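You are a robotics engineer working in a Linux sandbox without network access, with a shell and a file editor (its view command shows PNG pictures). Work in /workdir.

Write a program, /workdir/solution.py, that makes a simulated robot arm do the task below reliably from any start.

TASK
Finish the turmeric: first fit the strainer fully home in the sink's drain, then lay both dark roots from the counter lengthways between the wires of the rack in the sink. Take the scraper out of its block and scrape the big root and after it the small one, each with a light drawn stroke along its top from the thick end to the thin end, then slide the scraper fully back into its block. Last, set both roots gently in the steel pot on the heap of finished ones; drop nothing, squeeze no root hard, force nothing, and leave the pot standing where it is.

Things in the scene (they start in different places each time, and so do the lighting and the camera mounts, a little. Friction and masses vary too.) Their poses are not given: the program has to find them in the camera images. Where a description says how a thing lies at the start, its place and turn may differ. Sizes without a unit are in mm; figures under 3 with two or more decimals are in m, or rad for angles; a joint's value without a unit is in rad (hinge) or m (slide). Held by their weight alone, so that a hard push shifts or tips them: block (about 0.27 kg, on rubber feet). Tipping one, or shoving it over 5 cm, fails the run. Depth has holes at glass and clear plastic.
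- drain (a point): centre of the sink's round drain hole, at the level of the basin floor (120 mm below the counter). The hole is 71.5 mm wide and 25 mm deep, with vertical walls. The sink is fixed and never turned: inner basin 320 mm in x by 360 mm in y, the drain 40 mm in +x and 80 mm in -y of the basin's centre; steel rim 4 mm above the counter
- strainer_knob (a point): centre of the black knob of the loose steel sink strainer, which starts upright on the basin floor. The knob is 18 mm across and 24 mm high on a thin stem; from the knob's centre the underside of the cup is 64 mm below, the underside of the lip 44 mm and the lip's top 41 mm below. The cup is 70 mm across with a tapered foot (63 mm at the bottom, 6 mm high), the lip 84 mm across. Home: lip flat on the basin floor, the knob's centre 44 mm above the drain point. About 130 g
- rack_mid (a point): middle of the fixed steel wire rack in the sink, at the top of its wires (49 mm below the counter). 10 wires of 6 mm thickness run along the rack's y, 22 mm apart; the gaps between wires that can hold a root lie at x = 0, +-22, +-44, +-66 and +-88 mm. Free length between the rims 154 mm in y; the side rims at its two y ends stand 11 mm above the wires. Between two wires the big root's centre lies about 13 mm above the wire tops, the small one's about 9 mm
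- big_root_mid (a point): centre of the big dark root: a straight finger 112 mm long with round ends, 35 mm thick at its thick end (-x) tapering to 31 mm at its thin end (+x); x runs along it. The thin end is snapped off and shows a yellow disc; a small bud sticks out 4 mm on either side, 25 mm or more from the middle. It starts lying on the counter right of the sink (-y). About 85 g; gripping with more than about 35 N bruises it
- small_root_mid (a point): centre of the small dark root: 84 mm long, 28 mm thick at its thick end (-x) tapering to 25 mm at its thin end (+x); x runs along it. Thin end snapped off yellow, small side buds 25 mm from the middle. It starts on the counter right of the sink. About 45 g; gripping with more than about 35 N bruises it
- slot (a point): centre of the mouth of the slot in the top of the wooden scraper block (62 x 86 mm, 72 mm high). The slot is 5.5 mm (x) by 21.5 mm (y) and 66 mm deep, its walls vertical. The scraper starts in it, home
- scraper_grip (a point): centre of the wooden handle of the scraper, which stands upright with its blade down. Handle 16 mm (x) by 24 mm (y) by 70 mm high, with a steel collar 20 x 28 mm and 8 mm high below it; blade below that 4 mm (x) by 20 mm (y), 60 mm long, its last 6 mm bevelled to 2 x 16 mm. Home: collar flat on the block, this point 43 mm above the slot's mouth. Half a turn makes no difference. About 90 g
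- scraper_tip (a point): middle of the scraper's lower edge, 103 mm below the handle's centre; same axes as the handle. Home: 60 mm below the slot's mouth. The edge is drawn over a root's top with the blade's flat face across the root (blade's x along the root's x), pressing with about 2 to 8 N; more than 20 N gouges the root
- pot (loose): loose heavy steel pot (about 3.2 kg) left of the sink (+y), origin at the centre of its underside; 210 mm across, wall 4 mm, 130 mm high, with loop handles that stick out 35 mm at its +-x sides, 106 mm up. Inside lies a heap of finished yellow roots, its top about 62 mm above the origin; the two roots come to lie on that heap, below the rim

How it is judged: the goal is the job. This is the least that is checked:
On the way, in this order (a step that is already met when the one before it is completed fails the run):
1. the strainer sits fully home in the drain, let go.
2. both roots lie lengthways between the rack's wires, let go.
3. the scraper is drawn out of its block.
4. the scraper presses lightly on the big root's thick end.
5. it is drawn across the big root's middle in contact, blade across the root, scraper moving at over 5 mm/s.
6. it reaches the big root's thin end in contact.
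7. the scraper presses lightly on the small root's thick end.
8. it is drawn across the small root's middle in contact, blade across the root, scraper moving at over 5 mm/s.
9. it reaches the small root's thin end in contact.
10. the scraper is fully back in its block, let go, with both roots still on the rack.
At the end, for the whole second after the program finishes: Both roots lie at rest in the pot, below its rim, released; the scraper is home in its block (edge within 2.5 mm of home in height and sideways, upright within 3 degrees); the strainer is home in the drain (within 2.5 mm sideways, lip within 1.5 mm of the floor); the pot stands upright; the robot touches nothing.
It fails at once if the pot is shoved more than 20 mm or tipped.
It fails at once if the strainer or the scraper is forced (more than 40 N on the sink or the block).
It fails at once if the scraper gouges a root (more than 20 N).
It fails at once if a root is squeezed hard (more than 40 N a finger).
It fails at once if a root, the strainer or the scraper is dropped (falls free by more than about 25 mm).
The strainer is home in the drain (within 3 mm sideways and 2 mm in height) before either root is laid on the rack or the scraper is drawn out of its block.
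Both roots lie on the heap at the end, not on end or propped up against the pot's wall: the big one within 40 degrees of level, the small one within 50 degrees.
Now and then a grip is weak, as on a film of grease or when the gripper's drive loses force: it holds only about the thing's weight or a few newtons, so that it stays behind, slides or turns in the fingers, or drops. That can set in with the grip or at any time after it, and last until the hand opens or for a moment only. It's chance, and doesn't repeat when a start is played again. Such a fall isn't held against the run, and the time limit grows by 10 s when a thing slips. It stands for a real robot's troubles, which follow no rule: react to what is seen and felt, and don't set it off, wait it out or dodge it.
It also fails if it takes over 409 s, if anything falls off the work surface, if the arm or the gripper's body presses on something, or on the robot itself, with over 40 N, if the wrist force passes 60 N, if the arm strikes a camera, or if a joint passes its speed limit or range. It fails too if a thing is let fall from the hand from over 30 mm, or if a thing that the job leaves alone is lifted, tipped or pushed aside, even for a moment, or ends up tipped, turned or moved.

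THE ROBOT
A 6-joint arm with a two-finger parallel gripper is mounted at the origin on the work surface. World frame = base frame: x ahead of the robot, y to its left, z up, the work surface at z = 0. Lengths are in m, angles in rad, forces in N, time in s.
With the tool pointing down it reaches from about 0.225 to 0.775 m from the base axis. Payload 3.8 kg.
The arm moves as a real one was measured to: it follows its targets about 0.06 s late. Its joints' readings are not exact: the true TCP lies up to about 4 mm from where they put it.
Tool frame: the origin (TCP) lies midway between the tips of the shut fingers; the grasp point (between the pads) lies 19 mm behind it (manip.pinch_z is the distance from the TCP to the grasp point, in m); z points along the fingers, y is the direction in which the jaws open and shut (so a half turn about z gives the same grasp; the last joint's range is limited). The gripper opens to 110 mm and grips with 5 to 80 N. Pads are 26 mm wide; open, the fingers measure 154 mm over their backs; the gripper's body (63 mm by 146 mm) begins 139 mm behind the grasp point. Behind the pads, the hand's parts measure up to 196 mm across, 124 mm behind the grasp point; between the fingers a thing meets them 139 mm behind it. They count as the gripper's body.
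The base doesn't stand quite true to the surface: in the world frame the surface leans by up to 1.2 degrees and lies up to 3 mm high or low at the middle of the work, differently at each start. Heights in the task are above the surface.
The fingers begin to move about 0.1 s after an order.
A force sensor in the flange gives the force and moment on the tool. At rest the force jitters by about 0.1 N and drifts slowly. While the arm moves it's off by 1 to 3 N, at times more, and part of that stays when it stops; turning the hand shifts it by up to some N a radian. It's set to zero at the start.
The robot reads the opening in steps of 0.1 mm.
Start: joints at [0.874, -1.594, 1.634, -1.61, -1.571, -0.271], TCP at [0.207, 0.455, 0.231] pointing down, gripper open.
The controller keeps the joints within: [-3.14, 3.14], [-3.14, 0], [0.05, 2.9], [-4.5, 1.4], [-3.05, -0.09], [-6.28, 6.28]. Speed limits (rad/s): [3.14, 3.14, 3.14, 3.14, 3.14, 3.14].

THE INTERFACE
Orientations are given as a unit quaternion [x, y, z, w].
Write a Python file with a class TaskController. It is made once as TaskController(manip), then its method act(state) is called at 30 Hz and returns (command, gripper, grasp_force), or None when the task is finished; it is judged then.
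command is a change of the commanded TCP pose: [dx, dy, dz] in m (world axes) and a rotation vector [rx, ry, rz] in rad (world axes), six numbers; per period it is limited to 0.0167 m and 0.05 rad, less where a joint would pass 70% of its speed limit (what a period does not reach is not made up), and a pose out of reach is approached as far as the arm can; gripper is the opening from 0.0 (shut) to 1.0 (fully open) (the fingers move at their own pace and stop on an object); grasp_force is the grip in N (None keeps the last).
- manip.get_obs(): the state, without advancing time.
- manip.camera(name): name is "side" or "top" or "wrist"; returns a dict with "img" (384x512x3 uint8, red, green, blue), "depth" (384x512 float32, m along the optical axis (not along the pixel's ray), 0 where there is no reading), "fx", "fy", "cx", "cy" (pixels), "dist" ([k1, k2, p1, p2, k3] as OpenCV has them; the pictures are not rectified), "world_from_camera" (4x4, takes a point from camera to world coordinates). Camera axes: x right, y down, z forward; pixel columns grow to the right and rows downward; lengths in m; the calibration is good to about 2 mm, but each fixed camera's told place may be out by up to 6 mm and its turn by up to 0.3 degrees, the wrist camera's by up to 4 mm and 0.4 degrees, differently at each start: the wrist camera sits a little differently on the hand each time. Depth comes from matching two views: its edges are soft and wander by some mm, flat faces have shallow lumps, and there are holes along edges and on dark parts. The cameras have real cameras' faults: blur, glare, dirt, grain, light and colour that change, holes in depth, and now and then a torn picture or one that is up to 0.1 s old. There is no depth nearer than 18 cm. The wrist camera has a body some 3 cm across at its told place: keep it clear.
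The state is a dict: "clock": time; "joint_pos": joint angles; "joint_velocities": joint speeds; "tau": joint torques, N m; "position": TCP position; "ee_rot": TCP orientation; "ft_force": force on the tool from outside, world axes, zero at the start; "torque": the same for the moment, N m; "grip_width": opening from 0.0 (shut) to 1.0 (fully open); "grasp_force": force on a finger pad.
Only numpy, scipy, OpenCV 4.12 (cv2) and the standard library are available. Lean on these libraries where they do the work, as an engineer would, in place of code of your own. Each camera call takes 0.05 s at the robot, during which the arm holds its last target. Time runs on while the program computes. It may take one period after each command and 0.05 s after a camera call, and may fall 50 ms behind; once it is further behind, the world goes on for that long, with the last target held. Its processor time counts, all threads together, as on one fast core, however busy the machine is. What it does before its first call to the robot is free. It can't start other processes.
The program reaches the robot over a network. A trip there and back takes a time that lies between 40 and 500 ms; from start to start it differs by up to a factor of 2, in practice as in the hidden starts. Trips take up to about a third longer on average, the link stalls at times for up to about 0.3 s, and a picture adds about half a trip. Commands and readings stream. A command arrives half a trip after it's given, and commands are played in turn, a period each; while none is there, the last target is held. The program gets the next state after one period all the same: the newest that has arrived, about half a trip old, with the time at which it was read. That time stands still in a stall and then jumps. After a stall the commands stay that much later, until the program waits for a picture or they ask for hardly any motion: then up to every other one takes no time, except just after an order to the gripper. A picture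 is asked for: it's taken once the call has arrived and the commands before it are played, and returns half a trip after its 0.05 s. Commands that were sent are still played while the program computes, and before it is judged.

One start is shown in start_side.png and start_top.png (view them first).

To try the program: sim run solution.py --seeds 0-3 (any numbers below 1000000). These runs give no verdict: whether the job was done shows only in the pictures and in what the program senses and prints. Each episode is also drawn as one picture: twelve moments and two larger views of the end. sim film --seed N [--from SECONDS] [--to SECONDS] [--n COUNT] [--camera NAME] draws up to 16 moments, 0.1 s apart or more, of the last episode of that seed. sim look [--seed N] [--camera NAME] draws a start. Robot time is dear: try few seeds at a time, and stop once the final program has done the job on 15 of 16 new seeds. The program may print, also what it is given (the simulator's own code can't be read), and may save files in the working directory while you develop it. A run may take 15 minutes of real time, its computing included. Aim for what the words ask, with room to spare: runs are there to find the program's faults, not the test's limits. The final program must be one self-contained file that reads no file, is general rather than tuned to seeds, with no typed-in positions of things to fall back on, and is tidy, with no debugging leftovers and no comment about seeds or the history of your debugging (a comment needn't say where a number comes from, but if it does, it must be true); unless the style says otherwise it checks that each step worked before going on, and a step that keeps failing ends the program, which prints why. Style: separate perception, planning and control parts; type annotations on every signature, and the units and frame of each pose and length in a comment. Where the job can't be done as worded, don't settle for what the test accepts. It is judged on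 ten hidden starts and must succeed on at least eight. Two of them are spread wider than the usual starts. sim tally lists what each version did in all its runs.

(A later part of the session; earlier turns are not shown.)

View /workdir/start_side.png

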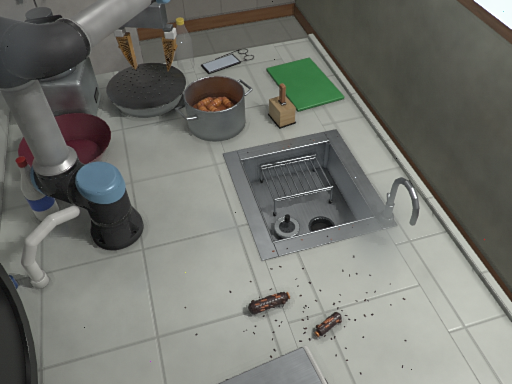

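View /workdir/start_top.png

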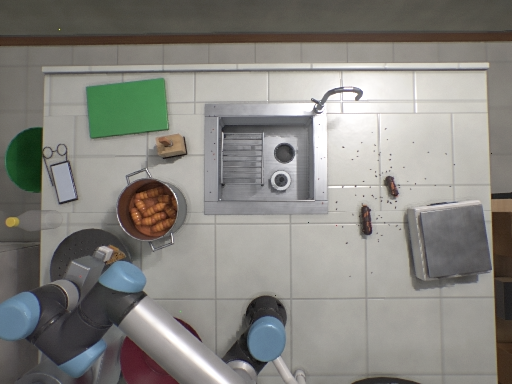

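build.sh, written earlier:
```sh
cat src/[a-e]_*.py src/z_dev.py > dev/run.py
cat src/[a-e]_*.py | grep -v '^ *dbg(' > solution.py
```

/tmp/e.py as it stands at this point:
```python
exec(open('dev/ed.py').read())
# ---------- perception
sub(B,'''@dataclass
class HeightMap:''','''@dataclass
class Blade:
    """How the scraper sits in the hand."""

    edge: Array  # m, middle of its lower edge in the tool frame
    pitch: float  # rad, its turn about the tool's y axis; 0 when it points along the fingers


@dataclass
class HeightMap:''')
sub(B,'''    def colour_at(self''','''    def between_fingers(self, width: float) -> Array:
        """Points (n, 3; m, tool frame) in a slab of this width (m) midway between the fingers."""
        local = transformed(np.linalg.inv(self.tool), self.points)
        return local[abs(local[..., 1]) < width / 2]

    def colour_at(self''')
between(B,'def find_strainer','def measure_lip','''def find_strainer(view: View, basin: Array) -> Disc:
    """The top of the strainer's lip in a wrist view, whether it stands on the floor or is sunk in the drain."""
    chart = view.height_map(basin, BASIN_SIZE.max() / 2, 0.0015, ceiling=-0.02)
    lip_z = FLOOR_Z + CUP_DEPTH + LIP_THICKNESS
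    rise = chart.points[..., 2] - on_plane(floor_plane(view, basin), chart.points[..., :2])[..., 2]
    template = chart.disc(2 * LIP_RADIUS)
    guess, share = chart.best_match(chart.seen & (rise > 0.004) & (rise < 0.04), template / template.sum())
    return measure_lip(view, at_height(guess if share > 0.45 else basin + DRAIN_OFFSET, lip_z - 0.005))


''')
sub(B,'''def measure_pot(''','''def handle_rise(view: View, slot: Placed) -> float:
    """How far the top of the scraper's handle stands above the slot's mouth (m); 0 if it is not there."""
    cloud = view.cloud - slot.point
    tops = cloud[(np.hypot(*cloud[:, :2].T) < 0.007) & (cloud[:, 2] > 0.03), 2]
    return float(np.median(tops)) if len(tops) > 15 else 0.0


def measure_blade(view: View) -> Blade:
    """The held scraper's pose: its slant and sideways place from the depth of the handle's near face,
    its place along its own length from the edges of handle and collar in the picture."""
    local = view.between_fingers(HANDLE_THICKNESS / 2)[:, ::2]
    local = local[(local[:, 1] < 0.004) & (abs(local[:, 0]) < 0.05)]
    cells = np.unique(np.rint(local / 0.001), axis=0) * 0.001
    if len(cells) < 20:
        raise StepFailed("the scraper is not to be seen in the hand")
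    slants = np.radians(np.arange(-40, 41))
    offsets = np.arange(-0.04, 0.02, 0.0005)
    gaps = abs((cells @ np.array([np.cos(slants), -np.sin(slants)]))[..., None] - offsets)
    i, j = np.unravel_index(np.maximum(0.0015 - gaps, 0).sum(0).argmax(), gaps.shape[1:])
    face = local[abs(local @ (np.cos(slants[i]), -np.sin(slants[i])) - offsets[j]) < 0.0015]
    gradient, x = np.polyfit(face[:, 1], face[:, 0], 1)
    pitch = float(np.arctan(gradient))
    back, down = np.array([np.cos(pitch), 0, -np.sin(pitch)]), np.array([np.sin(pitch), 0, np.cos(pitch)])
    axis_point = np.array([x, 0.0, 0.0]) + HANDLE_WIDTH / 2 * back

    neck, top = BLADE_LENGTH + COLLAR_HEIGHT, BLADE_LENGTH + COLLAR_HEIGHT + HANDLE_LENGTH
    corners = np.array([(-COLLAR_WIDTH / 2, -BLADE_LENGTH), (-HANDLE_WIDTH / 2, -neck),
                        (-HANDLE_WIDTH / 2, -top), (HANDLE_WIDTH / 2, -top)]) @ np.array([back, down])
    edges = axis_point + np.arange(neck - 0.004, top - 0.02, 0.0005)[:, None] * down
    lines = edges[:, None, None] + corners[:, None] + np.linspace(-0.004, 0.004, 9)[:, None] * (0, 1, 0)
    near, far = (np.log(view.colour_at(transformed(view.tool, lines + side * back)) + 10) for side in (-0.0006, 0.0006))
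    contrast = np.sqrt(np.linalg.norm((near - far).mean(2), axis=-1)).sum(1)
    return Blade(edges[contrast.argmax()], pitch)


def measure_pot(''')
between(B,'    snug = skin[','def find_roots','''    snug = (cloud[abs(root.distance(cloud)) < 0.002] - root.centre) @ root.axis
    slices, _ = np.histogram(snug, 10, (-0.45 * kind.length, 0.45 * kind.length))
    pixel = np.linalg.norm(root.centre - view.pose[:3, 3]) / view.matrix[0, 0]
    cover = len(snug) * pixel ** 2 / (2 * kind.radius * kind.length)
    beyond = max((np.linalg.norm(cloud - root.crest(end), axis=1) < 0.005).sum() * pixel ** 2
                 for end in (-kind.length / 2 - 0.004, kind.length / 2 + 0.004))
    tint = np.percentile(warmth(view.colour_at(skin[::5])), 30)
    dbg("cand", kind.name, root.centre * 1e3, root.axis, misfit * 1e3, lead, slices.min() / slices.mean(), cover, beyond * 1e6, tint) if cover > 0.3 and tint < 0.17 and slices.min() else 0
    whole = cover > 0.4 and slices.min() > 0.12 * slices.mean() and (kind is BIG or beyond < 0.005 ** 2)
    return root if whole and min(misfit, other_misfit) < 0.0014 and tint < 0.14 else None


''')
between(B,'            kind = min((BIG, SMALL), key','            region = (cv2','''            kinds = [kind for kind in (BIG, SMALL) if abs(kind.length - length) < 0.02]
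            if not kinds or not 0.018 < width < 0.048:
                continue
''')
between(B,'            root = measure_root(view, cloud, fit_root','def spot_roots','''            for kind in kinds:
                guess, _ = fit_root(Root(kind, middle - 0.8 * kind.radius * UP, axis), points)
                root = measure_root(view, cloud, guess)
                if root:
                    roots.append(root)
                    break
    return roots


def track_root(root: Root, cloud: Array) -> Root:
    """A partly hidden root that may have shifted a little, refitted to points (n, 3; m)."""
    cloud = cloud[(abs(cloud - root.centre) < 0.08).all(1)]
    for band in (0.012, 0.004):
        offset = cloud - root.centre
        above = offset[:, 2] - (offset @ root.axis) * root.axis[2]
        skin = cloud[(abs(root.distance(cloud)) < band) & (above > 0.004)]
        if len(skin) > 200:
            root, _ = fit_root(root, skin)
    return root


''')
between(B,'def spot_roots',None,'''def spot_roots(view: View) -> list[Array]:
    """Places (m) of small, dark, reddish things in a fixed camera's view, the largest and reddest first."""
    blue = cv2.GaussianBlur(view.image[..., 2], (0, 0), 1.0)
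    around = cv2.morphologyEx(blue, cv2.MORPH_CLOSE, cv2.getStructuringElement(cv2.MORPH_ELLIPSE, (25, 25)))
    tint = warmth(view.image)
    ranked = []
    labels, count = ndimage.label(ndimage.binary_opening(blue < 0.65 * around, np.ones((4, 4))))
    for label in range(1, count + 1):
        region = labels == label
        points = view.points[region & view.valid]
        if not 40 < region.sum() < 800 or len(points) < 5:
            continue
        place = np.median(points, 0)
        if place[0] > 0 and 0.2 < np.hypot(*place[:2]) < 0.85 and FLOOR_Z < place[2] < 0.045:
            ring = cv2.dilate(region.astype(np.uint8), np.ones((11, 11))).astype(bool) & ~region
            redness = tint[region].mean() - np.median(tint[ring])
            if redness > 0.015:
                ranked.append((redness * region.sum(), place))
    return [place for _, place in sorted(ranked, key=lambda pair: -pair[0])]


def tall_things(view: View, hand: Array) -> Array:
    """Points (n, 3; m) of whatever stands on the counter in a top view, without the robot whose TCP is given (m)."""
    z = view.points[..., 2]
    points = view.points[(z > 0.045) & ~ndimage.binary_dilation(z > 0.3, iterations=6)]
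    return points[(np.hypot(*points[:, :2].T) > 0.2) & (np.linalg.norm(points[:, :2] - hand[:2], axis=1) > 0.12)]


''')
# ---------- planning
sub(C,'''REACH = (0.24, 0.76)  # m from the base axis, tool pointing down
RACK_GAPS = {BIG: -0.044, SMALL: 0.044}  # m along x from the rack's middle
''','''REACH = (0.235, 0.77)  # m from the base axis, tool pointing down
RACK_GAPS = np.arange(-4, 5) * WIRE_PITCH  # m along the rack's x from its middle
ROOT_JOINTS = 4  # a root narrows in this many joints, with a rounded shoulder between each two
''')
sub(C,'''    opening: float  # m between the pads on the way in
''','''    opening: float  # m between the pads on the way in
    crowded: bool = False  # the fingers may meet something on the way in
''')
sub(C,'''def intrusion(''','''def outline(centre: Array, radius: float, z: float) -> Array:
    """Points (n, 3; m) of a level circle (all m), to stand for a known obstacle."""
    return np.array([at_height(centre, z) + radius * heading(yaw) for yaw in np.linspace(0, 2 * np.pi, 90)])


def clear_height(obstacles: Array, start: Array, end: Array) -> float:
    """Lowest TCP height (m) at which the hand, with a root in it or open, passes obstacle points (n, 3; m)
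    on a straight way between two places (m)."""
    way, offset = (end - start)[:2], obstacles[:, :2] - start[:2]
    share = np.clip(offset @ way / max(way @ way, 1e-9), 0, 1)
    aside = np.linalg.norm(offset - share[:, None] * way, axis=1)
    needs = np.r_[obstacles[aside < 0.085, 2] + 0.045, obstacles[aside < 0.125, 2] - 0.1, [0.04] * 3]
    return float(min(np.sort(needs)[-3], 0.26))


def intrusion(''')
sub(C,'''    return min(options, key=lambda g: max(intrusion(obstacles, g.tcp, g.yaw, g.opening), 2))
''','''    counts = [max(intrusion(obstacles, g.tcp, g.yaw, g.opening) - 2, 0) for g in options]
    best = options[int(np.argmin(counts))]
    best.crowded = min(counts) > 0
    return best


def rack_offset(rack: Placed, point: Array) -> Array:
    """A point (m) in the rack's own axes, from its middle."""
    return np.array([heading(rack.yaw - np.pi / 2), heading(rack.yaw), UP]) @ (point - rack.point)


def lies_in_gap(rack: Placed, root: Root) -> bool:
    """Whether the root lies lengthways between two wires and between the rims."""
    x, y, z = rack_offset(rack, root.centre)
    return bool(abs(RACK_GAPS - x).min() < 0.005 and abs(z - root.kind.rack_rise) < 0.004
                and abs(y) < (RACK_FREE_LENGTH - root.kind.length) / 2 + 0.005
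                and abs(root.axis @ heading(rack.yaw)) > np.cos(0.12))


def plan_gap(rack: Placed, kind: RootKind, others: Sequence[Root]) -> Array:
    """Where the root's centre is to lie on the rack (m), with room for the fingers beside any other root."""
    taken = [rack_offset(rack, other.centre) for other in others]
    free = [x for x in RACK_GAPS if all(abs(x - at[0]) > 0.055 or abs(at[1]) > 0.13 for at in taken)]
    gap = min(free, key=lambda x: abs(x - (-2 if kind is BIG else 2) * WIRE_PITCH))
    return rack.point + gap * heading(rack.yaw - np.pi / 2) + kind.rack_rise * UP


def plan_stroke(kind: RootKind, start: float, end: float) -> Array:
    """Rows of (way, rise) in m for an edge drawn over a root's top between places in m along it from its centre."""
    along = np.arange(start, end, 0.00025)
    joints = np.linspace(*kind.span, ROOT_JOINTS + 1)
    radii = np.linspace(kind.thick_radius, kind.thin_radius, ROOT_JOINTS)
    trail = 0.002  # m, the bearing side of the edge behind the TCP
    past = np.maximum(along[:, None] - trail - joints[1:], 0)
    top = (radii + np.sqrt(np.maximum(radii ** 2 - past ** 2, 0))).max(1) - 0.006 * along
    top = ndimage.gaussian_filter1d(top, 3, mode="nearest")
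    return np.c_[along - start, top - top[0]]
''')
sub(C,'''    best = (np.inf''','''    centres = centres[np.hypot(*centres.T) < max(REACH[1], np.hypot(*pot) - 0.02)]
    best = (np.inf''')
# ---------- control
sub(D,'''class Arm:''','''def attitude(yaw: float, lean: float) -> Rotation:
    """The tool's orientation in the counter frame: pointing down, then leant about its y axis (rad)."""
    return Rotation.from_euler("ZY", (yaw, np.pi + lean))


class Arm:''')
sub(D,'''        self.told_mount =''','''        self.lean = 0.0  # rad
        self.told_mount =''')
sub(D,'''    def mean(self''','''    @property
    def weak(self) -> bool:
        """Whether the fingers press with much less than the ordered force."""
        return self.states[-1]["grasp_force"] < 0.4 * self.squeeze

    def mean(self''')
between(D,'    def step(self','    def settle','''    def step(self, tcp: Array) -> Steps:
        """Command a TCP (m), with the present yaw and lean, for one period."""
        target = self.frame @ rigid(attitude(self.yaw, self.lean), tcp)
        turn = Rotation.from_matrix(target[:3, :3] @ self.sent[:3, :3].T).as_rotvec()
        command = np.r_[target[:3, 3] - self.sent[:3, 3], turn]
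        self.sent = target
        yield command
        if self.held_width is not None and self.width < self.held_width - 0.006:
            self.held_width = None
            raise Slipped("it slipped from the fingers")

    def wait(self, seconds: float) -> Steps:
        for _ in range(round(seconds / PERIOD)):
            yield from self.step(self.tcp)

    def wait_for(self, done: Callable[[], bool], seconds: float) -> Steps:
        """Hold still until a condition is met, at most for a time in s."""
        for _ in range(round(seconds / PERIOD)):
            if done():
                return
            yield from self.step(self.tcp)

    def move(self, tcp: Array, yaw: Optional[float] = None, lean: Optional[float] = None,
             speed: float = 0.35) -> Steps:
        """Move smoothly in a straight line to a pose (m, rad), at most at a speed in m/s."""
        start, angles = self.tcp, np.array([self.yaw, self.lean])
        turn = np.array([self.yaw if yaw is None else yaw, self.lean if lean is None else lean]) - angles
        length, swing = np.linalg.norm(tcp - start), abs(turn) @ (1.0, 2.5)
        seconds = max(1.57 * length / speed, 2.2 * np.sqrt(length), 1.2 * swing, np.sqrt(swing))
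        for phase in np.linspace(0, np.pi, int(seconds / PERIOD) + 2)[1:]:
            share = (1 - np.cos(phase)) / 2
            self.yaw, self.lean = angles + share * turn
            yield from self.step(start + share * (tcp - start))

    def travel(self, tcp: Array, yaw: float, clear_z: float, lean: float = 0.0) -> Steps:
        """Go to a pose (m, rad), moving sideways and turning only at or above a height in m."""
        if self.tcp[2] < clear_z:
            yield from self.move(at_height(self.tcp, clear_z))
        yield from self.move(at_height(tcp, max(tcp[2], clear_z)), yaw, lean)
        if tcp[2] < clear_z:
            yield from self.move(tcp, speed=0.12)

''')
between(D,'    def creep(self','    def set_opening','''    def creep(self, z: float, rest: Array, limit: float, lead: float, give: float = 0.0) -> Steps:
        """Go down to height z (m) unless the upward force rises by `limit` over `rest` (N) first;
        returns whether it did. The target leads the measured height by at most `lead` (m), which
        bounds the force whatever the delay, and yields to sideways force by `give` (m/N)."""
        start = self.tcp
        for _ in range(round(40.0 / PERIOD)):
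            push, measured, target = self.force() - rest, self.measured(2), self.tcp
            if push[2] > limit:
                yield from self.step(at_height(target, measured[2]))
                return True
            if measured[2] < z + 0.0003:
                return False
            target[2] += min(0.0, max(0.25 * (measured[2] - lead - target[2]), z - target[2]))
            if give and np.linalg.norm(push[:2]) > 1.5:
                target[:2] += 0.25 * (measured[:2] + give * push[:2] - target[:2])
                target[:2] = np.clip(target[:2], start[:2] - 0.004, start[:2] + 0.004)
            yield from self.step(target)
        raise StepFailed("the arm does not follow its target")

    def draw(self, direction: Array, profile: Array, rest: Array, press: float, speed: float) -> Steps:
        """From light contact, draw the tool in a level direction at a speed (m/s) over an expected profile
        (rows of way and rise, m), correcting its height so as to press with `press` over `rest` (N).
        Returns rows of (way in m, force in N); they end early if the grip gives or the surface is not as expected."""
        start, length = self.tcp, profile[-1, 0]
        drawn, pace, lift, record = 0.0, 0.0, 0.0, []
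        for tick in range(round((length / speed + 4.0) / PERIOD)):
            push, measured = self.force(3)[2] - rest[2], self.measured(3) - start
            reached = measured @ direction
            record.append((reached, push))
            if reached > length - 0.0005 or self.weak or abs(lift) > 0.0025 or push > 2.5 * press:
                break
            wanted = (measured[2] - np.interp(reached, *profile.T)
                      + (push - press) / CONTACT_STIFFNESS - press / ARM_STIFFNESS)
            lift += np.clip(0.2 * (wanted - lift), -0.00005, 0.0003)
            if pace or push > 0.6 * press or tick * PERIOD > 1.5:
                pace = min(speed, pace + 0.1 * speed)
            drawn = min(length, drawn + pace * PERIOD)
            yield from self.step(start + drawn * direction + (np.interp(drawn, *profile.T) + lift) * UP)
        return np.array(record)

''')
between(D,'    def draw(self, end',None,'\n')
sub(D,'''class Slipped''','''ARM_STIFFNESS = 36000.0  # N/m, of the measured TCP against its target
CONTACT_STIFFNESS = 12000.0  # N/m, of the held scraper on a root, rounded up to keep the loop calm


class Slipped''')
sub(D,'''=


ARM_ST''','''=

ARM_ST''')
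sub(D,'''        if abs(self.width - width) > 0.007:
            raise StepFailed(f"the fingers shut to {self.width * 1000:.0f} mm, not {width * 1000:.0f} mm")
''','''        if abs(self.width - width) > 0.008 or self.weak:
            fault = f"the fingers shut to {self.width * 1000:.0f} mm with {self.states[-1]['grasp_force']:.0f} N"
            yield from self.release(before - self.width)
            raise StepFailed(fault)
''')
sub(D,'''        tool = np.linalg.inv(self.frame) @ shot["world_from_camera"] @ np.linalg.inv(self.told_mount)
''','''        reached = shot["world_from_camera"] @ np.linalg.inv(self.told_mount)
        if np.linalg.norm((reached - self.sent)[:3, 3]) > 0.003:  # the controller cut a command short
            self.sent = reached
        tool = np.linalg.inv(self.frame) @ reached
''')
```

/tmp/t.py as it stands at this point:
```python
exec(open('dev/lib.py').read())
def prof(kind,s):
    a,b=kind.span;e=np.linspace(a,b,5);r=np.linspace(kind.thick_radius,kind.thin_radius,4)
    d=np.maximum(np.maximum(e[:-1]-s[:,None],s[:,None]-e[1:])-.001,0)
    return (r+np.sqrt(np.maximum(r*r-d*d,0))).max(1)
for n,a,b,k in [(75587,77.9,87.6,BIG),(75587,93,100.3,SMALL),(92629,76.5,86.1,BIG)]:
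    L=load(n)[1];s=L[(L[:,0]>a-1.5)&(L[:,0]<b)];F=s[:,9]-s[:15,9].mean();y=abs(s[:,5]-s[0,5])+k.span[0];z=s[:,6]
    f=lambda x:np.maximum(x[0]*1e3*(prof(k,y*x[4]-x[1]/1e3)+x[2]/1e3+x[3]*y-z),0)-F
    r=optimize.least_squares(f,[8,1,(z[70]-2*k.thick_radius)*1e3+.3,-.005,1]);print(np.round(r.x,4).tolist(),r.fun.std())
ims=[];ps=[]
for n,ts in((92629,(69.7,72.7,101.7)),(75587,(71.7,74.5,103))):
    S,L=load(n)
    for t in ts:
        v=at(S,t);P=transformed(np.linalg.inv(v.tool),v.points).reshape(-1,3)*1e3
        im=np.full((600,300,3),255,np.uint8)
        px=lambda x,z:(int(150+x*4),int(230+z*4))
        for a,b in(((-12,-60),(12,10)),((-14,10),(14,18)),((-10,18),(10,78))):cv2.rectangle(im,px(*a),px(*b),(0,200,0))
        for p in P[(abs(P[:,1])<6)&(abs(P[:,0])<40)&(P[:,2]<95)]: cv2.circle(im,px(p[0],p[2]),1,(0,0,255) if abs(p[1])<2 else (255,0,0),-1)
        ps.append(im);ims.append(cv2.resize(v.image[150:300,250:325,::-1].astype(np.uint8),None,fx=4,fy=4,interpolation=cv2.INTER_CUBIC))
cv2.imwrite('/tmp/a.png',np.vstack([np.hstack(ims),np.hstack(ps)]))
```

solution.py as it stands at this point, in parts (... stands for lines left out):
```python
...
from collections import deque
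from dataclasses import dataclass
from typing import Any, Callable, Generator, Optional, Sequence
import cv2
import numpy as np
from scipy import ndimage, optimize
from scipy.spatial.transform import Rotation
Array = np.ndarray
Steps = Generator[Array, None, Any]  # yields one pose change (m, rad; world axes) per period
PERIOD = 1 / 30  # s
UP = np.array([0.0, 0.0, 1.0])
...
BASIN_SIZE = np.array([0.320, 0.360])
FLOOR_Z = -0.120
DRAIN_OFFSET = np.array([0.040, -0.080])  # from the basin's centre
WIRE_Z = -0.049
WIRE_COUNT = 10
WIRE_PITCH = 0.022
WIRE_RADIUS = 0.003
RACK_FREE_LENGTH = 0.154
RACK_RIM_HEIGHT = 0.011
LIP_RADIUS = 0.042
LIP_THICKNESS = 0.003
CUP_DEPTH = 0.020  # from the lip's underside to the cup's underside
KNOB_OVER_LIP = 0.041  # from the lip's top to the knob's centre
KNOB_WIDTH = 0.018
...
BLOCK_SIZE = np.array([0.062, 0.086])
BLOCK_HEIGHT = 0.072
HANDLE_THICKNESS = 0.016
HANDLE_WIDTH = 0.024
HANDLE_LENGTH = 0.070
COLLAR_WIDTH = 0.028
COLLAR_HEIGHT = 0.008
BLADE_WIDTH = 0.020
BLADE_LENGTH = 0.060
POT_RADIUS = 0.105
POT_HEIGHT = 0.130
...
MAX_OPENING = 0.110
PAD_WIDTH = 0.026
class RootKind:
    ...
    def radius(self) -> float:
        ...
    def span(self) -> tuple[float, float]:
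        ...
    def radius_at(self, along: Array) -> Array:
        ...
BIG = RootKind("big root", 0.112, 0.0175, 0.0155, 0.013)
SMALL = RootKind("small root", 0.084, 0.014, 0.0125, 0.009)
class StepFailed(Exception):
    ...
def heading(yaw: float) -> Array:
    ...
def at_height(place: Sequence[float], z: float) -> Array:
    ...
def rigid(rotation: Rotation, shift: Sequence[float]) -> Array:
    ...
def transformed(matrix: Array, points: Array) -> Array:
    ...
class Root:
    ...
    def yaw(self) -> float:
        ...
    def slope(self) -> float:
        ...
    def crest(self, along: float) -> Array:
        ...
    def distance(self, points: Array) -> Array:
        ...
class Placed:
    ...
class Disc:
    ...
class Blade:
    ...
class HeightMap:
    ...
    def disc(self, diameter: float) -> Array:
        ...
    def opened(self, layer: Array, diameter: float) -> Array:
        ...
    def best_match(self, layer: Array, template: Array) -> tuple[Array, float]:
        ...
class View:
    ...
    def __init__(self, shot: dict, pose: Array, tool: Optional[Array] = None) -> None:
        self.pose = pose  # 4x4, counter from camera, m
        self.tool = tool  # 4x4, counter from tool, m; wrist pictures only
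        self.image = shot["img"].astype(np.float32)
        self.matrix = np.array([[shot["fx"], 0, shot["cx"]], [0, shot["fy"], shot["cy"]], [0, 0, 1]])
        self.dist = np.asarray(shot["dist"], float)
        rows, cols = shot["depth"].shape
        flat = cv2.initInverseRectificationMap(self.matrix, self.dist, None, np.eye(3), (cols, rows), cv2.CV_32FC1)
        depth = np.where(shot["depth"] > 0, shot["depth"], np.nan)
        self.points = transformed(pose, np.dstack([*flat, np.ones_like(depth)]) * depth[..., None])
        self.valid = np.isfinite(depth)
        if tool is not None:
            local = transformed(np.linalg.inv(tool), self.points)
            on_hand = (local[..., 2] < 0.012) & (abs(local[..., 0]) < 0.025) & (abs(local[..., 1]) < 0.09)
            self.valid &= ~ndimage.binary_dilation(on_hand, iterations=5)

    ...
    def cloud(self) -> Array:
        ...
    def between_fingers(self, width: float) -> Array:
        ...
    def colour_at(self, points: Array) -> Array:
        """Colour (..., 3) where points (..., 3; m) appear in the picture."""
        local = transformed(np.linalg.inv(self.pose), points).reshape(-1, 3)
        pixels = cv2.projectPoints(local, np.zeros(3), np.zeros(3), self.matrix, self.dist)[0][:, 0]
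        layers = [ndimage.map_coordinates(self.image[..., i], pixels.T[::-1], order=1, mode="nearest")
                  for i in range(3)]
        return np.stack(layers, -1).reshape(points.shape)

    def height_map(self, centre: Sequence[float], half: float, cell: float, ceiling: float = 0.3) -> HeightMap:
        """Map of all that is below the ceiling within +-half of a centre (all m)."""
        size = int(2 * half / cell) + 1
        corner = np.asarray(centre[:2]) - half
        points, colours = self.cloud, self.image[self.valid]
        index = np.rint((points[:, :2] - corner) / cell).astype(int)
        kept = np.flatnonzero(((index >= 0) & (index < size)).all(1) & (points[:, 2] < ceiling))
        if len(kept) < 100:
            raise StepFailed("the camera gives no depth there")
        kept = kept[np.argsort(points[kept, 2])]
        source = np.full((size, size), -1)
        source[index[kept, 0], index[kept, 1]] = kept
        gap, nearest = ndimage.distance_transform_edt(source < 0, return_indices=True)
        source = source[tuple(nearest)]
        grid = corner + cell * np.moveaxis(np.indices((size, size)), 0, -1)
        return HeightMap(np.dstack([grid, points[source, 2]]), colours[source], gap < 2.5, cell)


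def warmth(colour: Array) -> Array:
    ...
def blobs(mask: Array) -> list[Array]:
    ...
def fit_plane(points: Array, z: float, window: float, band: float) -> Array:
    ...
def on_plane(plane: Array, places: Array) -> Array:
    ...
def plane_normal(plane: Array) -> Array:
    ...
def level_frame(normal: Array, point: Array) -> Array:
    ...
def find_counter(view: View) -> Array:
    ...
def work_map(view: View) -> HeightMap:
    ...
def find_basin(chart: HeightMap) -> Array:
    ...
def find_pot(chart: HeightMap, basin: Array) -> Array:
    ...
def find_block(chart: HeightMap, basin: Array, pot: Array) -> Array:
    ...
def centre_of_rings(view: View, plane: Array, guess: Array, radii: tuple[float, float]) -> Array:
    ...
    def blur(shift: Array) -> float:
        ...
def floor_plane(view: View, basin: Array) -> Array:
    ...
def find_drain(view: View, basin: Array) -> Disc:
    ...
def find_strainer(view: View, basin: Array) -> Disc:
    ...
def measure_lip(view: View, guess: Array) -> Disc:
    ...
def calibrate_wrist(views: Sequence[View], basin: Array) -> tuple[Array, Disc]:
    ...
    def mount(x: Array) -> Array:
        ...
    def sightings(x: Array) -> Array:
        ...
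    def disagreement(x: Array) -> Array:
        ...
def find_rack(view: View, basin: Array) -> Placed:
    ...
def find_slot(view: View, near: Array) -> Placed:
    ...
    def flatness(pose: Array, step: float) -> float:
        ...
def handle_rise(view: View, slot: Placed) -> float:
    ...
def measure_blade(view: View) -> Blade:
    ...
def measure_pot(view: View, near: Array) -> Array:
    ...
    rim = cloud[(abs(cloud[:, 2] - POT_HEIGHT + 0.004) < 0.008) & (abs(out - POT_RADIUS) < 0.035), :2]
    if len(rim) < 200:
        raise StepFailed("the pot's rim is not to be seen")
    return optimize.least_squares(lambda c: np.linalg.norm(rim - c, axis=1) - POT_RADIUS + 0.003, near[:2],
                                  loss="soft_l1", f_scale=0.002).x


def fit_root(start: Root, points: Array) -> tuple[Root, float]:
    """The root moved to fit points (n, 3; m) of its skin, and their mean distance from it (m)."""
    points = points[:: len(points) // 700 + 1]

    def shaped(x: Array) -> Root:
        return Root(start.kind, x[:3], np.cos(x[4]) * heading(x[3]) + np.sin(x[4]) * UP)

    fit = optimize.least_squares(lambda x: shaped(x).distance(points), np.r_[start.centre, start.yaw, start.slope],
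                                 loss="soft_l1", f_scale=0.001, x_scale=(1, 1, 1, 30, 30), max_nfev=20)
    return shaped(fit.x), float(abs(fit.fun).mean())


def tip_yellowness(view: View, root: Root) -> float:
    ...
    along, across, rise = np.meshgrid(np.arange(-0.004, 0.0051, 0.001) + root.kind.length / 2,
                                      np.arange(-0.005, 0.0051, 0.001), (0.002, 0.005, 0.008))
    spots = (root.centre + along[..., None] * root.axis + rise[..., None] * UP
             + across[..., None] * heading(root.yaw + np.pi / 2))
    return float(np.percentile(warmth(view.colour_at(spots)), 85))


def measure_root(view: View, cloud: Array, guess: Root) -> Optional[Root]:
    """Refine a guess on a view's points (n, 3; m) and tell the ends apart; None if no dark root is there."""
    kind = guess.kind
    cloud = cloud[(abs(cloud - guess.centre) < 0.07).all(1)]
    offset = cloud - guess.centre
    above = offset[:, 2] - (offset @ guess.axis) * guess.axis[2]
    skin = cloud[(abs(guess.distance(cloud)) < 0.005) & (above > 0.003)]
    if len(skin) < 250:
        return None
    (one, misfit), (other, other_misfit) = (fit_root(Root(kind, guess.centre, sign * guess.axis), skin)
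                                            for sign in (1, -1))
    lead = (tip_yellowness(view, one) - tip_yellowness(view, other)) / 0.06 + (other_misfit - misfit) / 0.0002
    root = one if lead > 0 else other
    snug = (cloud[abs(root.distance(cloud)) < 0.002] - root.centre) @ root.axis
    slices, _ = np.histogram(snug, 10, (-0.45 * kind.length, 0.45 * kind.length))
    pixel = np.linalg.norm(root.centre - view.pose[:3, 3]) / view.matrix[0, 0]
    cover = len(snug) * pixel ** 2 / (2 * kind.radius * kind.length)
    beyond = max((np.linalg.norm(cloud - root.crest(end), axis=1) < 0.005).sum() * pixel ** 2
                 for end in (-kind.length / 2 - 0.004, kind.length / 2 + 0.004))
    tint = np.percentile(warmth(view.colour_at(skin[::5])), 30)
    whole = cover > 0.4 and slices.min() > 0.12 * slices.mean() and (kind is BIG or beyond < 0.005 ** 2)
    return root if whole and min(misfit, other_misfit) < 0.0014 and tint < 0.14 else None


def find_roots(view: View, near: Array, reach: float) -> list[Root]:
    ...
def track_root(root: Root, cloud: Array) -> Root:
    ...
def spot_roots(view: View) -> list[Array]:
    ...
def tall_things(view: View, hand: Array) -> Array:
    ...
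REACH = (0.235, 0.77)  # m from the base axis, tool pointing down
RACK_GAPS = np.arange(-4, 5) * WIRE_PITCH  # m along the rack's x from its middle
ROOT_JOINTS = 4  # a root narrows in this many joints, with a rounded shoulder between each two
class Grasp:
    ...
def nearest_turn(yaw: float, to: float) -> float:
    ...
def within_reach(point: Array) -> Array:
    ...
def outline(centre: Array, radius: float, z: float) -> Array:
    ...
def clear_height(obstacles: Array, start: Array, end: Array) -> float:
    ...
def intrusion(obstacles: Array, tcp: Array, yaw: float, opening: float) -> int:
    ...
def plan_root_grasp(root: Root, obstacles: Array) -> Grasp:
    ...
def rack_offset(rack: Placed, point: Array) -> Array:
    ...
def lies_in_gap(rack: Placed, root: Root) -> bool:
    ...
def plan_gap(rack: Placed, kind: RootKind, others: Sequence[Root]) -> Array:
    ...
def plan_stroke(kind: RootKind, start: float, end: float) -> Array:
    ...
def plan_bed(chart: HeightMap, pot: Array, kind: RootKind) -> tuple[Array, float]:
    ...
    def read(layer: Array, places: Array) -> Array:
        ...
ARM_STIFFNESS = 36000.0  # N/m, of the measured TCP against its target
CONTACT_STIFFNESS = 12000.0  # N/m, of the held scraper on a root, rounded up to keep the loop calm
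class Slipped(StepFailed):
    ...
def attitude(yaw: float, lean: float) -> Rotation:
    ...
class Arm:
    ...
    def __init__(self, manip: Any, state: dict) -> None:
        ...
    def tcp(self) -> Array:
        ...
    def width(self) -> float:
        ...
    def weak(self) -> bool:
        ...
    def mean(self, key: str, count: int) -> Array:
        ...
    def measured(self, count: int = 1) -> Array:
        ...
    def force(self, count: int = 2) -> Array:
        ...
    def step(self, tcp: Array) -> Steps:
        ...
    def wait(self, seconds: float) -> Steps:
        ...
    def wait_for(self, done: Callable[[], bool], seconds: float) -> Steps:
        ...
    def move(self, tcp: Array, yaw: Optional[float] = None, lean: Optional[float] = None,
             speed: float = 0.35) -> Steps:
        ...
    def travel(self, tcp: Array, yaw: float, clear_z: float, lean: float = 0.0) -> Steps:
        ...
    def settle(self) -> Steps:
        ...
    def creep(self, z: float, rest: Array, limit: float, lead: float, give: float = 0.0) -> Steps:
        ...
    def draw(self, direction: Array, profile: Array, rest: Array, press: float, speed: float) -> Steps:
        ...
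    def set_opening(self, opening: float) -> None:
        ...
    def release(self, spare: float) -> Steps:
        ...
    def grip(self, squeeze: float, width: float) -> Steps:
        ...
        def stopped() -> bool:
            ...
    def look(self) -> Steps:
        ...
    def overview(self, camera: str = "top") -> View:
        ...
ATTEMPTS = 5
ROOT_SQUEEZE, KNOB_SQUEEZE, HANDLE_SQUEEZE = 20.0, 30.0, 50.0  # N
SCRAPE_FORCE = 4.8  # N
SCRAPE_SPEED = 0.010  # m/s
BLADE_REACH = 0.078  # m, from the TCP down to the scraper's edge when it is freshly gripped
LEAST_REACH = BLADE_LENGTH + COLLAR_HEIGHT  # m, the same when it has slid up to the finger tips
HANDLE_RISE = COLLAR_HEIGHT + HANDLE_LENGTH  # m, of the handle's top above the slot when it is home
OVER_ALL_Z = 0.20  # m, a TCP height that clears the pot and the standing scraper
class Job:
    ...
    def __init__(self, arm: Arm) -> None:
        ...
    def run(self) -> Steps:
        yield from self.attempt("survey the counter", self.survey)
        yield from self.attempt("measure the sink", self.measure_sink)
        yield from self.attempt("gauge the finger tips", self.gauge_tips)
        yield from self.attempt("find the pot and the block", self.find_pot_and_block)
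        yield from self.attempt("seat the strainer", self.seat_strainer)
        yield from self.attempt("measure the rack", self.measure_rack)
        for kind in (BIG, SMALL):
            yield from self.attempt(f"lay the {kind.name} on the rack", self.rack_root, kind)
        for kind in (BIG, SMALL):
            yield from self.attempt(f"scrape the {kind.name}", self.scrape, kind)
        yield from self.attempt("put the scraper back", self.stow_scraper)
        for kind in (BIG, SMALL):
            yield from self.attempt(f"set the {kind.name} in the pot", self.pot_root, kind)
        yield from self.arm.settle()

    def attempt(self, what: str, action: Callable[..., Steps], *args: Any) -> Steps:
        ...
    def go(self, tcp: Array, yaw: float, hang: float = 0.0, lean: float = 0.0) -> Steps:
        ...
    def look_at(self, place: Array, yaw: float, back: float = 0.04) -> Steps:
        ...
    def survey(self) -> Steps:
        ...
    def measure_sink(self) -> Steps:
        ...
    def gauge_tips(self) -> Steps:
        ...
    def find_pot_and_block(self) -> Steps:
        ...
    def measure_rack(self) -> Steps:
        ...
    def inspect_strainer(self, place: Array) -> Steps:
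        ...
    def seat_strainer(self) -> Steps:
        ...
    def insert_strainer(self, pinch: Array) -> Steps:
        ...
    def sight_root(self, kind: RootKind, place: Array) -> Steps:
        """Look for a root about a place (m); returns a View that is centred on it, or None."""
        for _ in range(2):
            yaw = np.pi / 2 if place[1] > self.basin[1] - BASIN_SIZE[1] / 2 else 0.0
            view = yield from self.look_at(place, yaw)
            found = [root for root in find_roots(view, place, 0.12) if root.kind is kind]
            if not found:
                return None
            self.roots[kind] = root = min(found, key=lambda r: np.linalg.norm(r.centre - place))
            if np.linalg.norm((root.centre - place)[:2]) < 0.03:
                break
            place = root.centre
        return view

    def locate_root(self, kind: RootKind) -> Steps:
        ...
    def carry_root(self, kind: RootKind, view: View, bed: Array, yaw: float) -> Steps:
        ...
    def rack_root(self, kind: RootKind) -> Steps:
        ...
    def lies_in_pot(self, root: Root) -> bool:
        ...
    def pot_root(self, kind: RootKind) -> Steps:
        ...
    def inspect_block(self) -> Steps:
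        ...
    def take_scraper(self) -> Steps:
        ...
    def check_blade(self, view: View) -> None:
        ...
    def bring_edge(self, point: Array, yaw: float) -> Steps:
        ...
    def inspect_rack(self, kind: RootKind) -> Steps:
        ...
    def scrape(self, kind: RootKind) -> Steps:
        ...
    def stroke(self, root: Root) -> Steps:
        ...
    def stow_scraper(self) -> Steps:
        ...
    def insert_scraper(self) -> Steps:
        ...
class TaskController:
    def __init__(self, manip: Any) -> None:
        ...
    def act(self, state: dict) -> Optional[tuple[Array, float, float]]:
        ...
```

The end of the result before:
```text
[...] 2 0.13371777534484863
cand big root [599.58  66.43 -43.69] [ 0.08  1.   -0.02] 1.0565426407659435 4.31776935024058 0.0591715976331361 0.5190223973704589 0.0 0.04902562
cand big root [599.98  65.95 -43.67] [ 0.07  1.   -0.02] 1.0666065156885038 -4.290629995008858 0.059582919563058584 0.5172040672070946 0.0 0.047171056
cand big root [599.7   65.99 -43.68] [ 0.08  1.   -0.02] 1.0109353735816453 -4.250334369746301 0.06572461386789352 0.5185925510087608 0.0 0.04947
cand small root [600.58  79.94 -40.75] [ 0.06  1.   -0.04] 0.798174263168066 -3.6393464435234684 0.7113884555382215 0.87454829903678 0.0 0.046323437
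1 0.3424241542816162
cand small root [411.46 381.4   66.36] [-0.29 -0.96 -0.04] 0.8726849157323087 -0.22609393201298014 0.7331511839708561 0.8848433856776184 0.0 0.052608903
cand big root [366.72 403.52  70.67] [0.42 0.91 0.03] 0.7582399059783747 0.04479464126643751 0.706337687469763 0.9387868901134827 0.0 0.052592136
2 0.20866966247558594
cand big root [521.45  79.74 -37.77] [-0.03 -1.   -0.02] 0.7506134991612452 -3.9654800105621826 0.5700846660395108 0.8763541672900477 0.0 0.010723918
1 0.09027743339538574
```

```bash
cd /workdir; cat > /tmp/e.py <<'EOF'
exec(open('dev/ed.py').read())
between(B,'    def colour_at(self','    def height_map','''    def pixels(self, points: Array) -> Array:
        """Rows and columns (2, n) at which points (..., 3; m) appear."""
        local = transformed(np.linalg.inv(self.pose), points).reshape(-1, 3)
        return cv2.projectPoints(local, np.zeros(3), np.zeros(3), self.matrix, self.dist)[0][:, 0].T[::-1]

    def colour_at(self, points: Array) -> Array:
        """Colour (..., 3) where points (..., 3; m) appear."""
        pixels = self.pixels(points)
        layers = [ndimage.map_coordinates(self.image[..., i], pixels, order=1, mode="nearest") for i in range(3)]
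        return np.stack(layers, -1).reshape(points.shape)

    def seen_past(self, points: Array) -> Array:
        """How far behind points (n, 3; m) the camera sees a surface, m; NaN where it has no reading."""
        depth = ndimage.map_coordinates(self.depth, self.pixels(points), order=0, cval=np.nan)
        return depth - transformed(np.linalg.inv(self.pose), points)[:, 2]

''')
sub(B,'        depth = np.where(shot','        self.depth = depth = np.where(shot')
between(B,'def measure_root','def find_roots','''def is_whole(view: View, root: Root) -> bool:
    """Whether the depth shows a surface all over the root's back, and not the rest of a longer root past its ends."""
    kind, across = root.kind, heading(root.yaw + np.pi / 2)
    along, angle = (grid.reshape(-1, 1) for grid in np.meshgrid(np.linspace(*kind.span, 20), np.linspace(-0.6, 0.6, 5)))
    past = view.seen_past(root.centre + along * root.axis
                          + kind.radius_at(along) * (np.cos(angle) * UP + np.sin(angle) * across))
    if (abs(past) < 0.003).mean() < 0.6 or (past > 0.004).mean() > 0.05:
        return False
    fence = root.centre + 0.3 * kind.radius * UP + np.linspace(-0.005, 0.005, 9)[:, None] * across
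    ends = [view.seen_past(fence + side * (kind.length / 2 + 0.005) * root.axis) for side in (-1, 1)]
    return kind is BIG or all(((end < 0) & (end > -kind.radius)).mean() < 0.6 for end in ends)


def measure_root(view: View, cloud: Array, guess: Root) -> Optional[Root]:
    """Refine a guess on a view's points (n, 3; m) and tell the ends apart; None if no dark root is there."""
    skin = skin_of(guess, cloud, 0.005)
    if len(skin) < 250 or np.percentile(warmth(view.colour_at(skin[::5])), 30) > 0.14:
        return None
    (one, misfit), (other, other_misfit) = (fit_root(Root(guess.kind, guess.centre, sign * guess.axis), skin)
                                            for sign in (1, -1))
    lead = (tip_yellowness(view, one) - tip_yellowness(view, other)) / 0.06 + (other_misfit - misfit) / 0.0002
    root = one if lead > 0 else other
    dbg("cand", root.kind.name, root.centre * 1e3, root.axis, misfit * 1e3, lead) if is_whole(view, root) else 0
    return root if min(misfit, other_misfit) < 0.0014 and is_whole(view, root) else None


''')
sub(B,'def fit_root(','''def skin_of(root: Root, cloud: Array, band: float) -> Array:
    """Those of the points (n, 3; m) that lie within a band (m) of the root's upper side."""
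    cloud = cloud[(abs(cloud - root.centre) < 0.075).all(1)]
    offset = cloud - root.centre
    above = offset[:, 2] - (offset @ root.axis) * root.axis[2]
    return cloud[(abs(root.distance(cloud)) < band) & (above > 0.003)]


def fit_root(''')
between(B,'    cloud = cloud[(abs(cloud - root.centre) < 0.08).all(1)]','        if len(skin) > 200','''    for band in (0.012, 0.004):
        skin = skin_of(root, cloud, band)
''')
between(B,'            kinds = [kind for','                continue','''            if not (SMALL.length - 0.02 < length < BIG.length + 0.02 and 0.018 < width < 0.048):
''')
sub(B,'for kind in kinds:','for kind in (BIG, SMALL):')
between(B,'def measure_blade','def measure_pot','''def measure_blade(view: View) -> Blade:
    """The held scraper's pose: its slant and sideways place from the depth of the near faces of handle and blade,
    its place along its own length from the edges of handle and collar in the picture. All in the tool frame."""
    handle, blade = (view.between_fingers(width)[:, ::2] for width in (0.008, 0.003))
    handle = handle[(handle[:, 1] < 0.004) & (abs(handle[:, 0]) < 0.05)]
    blade = blade[abs(blade[:, 1] - 0.05) < 0.014] - ((HANDLE_WIDTH - BLADE_WIDTH) / 2 + 0.0005, 0.0)
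    cells = np.unique(np.rint(handle / 0.001), axis=0) * 0.001
    if len(cells) < 20:
        raise StepFailed("the scraper is not to be seen in the hand")
    slants, offsets = np.radians(np.arange(-40, 41)), np.arange(-0.04, 0.02, 0.0005)
    votes = [ndimage.gaussian_filter1d(np.histogram(cells @ (np.cos(slant), -np.sin(slant)), offsets)[0] * 1.0, 1.5)
             for slant in slants]
    i, j = np.unravel_index(np.argmax(votes), np.shape(votes))
    handle, blade = (part[abs(part @ (np.cos(slants[i]), -np.sin(slants[i])) - offsets[j]) < band]
                     for part, band in ((handle, 0.0018), (blade, 0.004)))
    face = np.r_[handle, np.repeat(blade, 10, axis=0)]
    gradient, x = np.polyfit(face[:, 1], face[:, 0], 1)
    pitch = float(np.arctan(gradient))
    back, down = np.array([np.cos(pitch), 0, -np.sin(pitch)]), np.array([np.sin(pitch), 0, np.cos(pitch)])

    neck, top = BLADE_LENGTH + COLLAR_HEIGHT, BLADE_LENGTH + COLLAR_HEIGHT + HANDLE_LENGTH
    corners = np.array([(-COLLAR_WIDTH / 2, -BLADE_LENGTH), (-HANDLE_WIDTH / 2, -neck),
                        (-HANDLE_WIDTH / 2, -top), (HANDLE_WIDTH / 2, -top)]) @ np.array([back, down])
    edges = (x, 0.0, 0.0) + HANDLE_WIDTH / 2 * back + np.arange(neck - 0.004, top - 0.02, 0.0005)[:, None] * down
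    lines = edges[:, None, None] + corners[:, None] + np.linspace(-0.004, 0.004, 9)[:, None] * (0, 1, 0)
    near, far = (np.log(view.colour_at(transformed(view.tool, lines + side * back)) + 10) for side in (-0.001, 0.001))
    contrast = np.sqrt(np.linalg.norm((near - far).mean(2), axis=-1)).sum(1)
    return Blade(edges[ndimage.gaussian_filter1d(contrast, 3).argmax()], pitch)


''')
sub(E,'''            self.roots[kind] = root = min(found, key=lambda r: np.linalg.norm(r.centre - place))
            if np.linalg.norm((root.centre - place)[:2]) < 0.03:
                break
            place = root.centre
        return view
''','''            root = min(found, key=lambda r: np.linalg.norm(r.centre - place))
            if np.linalg.norm((root.centre - place)[:2]) < 0.03:
                self.roots[kind] = root
                return view
            place = root.centre
        return None
''')
EOF
python3 /tmp/e.py; sh build.sh; python3 -c "
exec(open('dev/lib.py').read())
for n,ts in((92629,(69.7,72.7,87.9,101.7)),(75587,(71.7,74.5,89,103))):
  S,L=load(n)
  for t in ts:
    t0=time.time();b=measure_blade(at(S,t));print(b.edge*1e3,b.pitch,time.time()-t0)
for n,ts in((92629,(33,45.5,60,141,116.9,152.8)),(75587,(136,156.2)),(1215,(54.5,))):
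  S,L=load(n)
  for t in ts:
    v=at(S,t);t0=time.time();r=find_roots(v,v.tool[:3,3],.12);print(len(r),time.time()-t0)
"
```

```text
[ 0.6   0.   72.87] 0.010299236615986496 0.10010385513305664
[ 0.36  0.   78.42] 0.006207957061122845 0.06604337692260742
[ 0.43  0.   75.92] 0.006401893609399797 0.06672120094299316
[ 0.32  0.   72.93] 0.005863154002065769 0.07033514976501465
[-0.44  0.   77.55] -0.004136423282106766 0.07481694221496582
[ 1.15  0.   80.38] 0.009969814986576522 0.07007384300231934
[ 1.71  0.   80.79] 0.016331025019400026 0.07199907302856445
[ 1.08  0.   78.84] 0.012782993308765839 0.06472563743591309
cand small root [ 503.62 -338.57   13.95] [-0.77  0.64 -0.01] 0.7676546631568213 -3.8867012180698746
cand big root [ 483.01 -429.71   17.18] [-0.99  0.11 -0.  ] 0.7217213285656212 -0.7375733754279378
2 0.1219933032989502
cand big root [497.5   93.07 -37.28] [ 0.01 -1.   -0.02] 0.7544405968271598 -3.820798415361901
1 0.256267786026001
cand small root [585.56  96.84 -40.5 ] [-0.01 -1.   -0.01] 0.7088900946392694 -3.7354526398488237
cand big root [496.88  93.45 -36.42] [ 0.01 -1.   -0.02] 0.6814972428760482 -3.9365678567081193
2 0.13927674293518066
cand small root [586.27  58.42 -40.74] [-0.01 -1.   -0.03] 0.9330110842795692 3.669825503118861
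1 0.2834022045135498
0 0.24605751037597656
cand big root [530.62 457.25  72.18] [-0.59  0.8   0.02] 0.7461460070422952 -0.35863785293181305
cand small root [484.93 426.12  62.  ] [-0.19  0.94 -0.27] 0.740330206253518 -0.5066515502723792
2 0.18037772178649902
cand small root [600.52  80.05 -40.65] [ 0.06  1.   -0.04] 0.747912485819814 3.648857693908236
1 0.31686949729919434
cand small root [411.46 381.4   66.36] [-0.29 -0.96 -0.04] 0.8726849157323087 -0.22609393201298014
cand big root [366.72 403.52  70.67] [0.42 0.91 0.03] 0.7582399059783747 0.04479464126643751
2 0.30832767486572266
cand big root [521.45  79.74 -37.77] [-0.03 -1.   -0.02] 0.7506134991612452 -3.9654800105621826
1 0.1304152011871338
```

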